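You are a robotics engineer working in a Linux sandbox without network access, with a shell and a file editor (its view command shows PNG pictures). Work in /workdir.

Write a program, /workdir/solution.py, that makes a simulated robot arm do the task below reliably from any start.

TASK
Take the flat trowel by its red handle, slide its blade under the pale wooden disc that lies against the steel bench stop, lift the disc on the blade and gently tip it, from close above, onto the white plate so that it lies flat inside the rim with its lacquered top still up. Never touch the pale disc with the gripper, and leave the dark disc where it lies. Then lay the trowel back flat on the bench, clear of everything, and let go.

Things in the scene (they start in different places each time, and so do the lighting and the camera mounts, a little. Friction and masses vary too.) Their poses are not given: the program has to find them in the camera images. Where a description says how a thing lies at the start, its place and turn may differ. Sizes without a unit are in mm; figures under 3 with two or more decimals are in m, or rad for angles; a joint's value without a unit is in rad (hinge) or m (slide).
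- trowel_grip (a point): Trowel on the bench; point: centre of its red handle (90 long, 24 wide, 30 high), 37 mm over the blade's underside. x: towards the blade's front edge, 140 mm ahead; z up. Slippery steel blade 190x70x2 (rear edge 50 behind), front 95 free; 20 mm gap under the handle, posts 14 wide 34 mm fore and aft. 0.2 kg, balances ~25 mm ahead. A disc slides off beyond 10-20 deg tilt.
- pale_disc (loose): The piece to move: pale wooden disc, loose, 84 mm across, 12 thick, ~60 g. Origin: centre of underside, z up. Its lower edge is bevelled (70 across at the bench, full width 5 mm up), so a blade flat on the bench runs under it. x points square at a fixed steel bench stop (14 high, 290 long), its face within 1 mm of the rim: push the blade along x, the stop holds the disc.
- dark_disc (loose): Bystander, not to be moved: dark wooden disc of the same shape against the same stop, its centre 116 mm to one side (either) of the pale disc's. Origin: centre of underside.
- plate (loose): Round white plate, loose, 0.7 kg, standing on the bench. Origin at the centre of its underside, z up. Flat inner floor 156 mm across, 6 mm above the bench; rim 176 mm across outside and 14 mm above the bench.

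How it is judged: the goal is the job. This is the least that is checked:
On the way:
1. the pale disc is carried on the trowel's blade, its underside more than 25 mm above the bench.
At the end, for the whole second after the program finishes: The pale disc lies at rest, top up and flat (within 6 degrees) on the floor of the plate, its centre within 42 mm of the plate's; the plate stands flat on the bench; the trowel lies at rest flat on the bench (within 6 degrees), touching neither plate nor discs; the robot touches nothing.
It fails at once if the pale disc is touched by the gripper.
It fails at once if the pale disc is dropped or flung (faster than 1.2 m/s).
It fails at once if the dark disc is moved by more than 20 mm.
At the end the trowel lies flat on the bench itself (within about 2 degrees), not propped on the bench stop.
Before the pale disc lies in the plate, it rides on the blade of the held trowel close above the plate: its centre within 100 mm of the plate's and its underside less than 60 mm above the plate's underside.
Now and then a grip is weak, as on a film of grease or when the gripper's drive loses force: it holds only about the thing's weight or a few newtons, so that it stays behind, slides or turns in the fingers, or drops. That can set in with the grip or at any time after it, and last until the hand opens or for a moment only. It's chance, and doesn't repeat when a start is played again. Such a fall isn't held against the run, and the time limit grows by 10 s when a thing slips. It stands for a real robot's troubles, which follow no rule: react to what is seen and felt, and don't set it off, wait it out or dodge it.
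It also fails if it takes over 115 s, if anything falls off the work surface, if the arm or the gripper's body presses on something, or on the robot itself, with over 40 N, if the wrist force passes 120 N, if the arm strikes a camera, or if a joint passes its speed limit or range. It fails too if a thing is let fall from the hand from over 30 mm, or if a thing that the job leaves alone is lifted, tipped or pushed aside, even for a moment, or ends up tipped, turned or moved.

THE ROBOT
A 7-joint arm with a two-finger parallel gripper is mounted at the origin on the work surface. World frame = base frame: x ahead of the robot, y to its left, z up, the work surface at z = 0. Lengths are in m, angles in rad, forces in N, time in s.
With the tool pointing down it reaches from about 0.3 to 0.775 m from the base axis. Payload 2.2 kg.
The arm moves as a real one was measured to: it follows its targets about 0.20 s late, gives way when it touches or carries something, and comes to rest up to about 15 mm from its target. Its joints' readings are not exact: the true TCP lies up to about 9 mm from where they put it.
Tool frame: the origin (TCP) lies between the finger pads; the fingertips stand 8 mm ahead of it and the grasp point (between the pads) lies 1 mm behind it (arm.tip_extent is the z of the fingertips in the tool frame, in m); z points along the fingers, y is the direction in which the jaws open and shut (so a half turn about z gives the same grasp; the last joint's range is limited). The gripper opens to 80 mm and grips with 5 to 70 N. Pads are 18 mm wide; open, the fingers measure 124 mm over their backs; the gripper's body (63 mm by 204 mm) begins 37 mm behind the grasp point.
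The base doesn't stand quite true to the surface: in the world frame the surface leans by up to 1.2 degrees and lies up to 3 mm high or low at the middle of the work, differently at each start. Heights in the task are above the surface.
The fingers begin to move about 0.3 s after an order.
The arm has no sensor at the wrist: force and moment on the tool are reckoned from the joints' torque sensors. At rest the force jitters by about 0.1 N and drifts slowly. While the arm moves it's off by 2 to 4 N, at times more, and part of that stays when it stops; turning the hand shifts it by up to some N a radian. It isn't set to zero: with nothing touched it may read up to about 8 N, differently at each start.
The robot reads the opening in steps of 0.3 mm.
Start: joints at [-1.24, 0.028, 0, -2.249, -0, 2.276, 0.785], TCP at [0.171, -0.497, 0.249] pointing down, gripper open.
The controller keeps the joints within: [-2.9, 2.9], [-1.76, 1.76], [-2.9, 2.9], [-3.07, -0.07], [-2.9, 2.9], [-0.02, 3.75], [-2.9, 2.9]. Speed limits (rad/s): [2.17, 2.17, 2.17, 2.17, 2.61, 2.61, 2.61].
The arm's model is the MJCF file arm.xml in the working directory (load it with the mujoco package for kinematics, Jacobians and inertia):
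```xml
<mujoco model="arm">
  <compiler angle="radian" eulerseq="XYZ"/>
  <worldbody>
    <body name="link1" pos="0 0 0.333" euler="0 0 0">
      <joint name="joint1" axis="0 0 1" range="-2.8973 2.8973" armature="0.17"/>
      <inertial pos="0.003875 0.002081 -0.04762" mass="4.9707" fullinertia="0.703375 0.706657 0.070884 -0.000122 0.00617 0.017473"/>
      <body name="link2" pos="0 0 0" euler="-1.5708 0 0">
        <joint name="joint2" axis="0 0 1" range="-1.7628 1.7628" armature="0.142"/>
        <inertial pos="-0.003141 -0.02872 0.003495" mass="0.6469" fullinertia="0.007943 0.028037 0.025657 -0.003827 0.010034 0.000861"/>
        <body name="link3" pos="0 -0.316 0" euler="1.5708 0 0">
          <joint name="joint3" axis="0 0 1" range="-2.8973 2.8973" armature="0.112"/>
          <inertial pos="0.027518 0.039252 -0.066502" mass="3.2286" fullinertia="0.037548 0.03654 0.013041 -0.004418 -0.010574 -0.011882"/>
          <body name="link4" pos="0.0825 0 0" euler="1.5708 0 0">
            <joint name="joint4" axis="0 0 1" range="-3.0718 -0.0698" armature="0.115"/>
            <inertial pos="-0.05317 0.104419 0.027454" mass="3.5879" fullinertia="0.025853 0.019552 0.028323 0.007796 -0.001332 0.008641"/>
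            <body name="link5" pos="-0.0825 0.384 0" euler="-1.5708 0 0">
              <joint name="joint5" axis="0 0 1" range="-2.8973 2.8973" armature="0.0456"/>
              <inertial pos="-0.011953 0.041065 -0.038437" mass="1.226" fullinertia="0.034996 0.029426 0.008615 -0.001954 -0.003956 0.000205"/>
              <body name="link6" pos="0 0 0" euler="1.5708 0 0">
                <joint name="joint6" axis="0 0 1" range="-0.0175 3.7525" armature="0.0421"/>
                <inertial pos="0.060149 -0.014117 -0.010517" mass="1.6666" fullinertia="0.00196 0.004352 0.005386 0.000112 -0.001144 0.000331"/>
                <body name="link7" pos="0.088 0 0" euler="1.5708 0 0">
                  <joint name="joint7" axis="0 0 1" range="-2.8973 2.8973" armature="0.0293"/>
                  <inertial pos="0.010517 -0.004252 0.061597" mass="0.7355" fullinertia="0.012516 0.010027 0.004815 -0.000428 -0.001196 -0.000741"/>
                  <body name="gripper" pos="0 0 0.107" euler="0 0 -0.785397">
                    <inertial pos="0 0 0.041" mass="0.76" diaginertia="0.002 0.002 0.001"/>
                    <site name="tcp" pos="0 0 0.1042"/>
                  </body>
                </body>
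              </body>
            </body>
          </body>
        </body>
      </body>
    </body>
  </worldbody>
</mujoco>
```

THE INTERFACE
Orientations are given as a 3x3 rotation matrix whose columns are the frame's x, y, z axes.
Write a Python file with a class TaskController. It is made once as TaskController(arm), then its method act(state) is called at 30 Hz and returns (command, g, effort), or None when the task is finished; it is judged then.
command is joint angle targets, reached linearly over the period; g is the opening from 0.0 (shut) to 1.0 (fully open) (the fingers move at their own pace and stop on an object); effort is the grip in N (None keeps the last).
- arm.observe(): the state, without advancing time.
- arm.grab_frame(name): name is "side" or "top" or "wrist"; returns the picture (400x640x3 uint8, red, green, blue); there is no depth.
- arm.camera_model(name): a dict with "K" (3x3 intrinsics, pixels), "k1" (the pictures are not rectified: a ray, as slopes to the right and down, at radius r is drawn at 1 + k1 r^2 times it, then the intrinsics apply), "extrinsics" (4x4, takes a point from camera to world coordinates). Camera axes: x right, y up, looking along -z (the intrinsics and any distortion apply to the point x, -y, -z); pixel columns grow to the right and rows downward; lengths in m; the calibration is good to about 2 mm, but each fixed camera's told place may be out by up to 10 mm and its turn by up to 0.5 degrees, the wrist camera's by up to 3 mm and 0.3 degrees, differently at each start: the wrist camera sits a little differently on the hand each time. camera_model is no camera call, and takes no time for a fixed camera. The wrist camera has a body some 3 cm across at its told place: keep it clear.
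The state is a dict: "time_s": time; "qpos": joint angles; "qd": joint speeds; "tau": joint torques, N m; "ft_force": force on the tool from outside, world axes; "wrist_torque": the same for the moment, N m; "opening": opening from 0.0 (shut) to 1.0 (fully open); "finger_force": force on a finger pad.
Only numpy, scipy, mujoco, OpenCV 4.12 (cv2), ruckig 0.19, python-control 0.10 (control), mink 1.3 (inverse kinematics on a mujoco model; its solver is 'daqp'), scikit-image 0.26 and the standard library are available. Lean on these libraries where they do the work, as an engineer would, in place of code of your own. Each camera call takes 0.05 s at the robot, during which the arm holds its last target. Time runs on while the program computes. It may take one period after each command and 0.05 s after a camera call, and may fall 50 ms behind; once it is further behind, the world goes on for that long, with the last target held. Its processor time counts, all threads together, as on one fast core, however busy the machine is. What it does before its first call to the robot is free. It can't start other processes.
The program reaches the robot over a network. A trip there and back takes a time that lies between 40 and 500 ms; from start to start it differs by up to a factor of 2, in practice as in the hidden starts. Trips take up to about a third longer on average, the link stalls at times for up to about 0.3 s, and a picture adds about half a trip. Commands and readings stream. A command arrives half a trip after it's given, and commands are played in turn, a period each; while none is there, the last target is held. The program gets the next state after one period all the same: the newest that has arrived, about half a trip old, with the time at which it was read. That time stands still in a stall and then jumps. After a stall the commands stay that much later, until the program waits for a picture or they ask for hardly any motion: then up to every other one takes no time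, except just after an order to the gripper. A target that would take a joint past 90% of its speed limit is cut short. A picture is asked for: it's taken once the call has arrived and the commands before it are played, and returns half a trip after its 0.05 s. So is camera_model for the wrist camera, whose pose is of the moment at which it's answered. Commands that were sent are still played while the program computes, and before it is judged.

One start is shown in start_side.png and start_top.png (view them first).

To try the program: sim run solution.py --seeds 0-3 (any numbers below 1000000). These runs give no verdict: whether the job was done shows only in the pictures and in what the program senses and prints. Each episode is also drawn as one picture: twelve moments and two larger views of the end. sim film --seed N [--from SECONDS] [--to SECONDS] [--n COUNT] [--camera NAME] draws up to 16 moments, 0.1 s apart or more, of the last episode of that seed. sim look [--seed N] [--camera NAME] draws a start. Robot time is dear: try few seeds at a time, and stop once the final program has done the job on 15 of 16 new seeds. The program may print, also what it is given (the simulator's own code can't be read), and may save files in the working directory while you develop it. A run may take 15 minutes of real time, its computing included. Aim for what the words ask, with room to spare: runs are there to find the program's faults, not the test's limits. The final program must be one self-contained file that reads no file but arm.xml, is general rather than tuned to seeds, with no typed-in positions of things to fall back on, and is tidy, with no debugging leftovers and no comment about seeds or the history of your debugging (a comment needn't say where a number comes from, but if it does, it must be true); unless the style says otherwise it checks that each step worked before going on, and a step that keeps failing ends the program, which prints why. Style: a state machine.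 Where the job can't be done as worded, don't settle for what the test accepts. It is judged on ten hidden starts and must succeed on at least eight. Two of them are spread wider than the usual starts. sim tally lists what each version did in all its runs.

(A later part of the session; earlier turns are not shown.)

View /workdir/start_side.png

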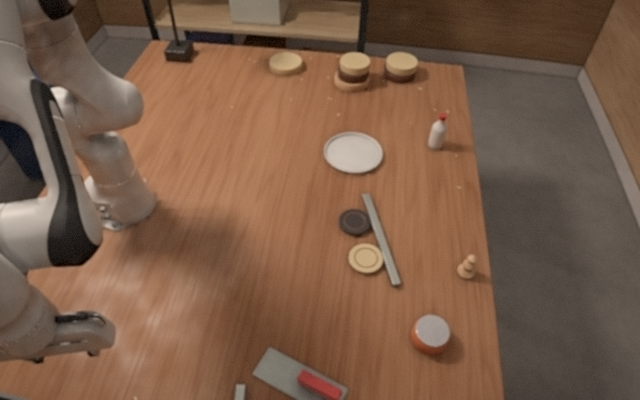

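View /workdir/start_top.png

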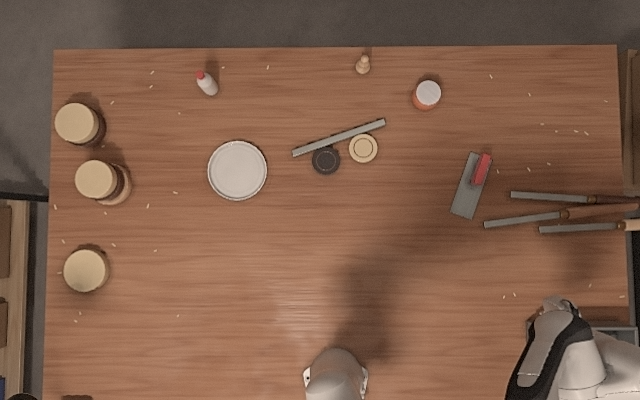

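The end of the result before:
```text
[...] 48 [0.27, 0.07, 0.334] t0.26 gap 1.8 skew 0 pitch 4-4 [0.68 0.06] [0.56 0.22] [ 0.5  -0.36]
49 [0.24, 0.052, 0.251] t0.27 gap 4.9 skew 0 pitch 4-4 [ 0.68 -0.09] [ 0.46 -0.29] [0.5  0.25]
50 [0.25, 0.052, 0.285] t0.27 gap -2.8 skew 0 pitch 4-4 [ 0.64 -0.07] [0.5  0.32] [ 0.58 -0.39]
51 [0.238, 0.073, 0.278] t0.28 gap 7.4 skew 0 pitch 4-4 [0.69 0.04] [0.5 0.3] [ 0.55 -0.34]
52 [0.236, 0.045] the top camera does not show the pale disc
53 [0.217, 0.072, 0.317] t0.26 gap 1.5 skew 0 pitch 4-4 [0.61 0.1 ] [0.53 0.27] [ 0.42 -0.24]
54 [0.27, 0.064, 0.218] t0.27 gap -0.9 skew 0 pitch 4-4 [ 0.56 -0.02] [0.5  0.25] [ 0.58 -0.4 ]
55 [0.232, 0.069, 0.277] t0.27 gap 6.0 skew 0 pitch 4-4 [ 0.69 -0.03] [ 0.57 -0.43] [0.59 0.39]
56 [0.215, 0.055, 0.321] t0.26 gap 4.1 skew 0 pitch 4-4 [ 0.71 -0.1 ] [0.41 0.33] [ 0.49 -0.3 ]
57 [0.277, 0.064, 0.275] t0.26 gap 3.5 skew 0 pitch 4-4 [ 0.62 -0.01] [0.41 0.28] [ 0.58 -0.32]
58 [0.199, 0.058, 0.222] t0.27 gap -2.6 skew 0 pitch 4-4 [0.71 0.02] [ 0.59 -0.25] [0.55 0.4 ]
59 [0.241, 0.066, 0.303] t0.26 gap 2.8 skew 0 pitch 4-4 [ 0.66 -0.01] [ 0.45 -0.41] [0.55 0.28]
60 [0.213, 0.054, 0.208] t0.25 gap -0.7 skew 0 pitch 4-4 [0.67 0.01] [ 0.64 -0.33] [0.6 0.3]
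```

```bash
cd /workdir; cat > t_cue.py <<'E'
import pickle,numpy as np,cv2,solution as S
log,pics=pickle.load(open('d/probe.pkl','rb')); model=pics[0][2]
rows=[]
ims=[cv2.imread(f'tops/{i}.png')[60:300,130:530] for i in (37,12,26)]+[pics[3][1][:240,:400,::-1],pics[-1][1][:240,240:,::-1]]
for im in ims:
    pic=S.Picture(im[...,::-1],model,model['extrinsics'])
    r=[im]
    for c,g in (('red',600),('grey',300)):
        x=pic.cues[c]; r.append(cv2.cvtColor(np.uint8(np.clip(128+g*(x-np.median(x)),0,255)),cv2.COLOR_GRAY2BGR))
    rows.append(np.hstack(r))
cv2.imwrite('m.png',np.vstack(rows))
def ch(p): l=np.log(p.reshape(-1,3).mean(0)+12); return np.round([l[0]-l[1],l[1]-l[2],l[1]],3)
for i in (1,4,5,7,12,13,15,25,35,42):
    im=cv2.imread(f'tops/{i}.png')[...,::-1]; pic=S.Picture(im,model,model['extrinsics']); pl,pa,da,st,tr=pickle.load(open(f'd/scene{i}.pkl','rb'))
    def at(p,r=2): u,v=np.int32(pic.project(p).round()); return ch(im[v-r:v+r+1,u-r:u+r+1].astype(float))
    print(i,'wood',at(pa-[.1,0,0],6),'pale',at(pa+S.up(.012)),'plate',at(pl),'dark',at(da),'red',at(tr[:3,3]+S.up(.015),1),'blade',at(S.transform(tr,[.11,0,-.037])))
E
python t_cue.py
```

View /workdir/m.png

```text
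1 wood [0.327 0.222 4.75 ] pale [0.156 0.228 5.185] plate [0.079 0.091 5.309] dark [0.128 0.091 4.33 ] red [0.742 0.058 4.537] blade [0.06  0.066 4.982]
4 wood [0.307 0.219 4.627] pale [0.17  0.234 4.922] plate [0.079 0.082 5.206] dark [0.138 0.081 4.022] red [0.671 0.062 4.507] blade [0.094 0.035 4.911]
5 wood [0.29  0.221 4.752] pale [0.155 0.222 5.197] plate [0.079 0.08  5.21 ] dark [0.138 0.077 4.255] red [0.675 0.055 4.601] blade [0.095 0.032 4.878]
7 wood [0.297 0.195 4.721] pale [0.155 0.207 5.244] plate [0.071 0.086 5.286] dark [0.105 0.065 4.644] red [0.715 0.047 4.553] blade [0.067 0.065 4.956]
12 wood [0.297 0.223 4.77 ] pale [0.152 0.215 5.195] plate [0.072 0.063 5.291] dark [0.127 0.068 4.313] red [0.267 0.058 5.16 ] blade [0.041 0.062 5.496]
13 wood [0.296 0.223 4.734] pale [0.161 0.228 5.124] plate [0.077 0.075 5.295] dark [0.152 0.1   4.385] red [0.615 0.075 4.553] blade [0.053 0.087 5.049]
15 wood [0.288 0.212 4.723] pale [0.143 0.212 5.151] plate [0.087 0.071 5.164] dark [0.13  0.088 4.518] red [0.35  0.068 4.957] blade [0.016 0.047 5.569]
25 wood [0.28  0.206 4.778] pale [0.153 0.21  5.19 ] plate [0.075 0.094 5.242] dark [0.156 0.09  4.428] red [0.573 0.067 4.654] blade [0.082 0.033 5.386]
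35 wood [0.304 0.22  4.627] pale [0.169 0.227 4.881] plate [0.088 0.11  5.087] dark [0.165 0.105 4.295] red [0.643 0.083 4.426] blade [0.078 0.07  4.878]
42 wood [0.287 0.2   4.719] pale [0.135 0.193 5.241] plate [0.06  0.069 5.259] dark [0.134 0.073 4.495] red [0.636 0.05  4.648] blade [0.062 0.031 5.18 ]
```

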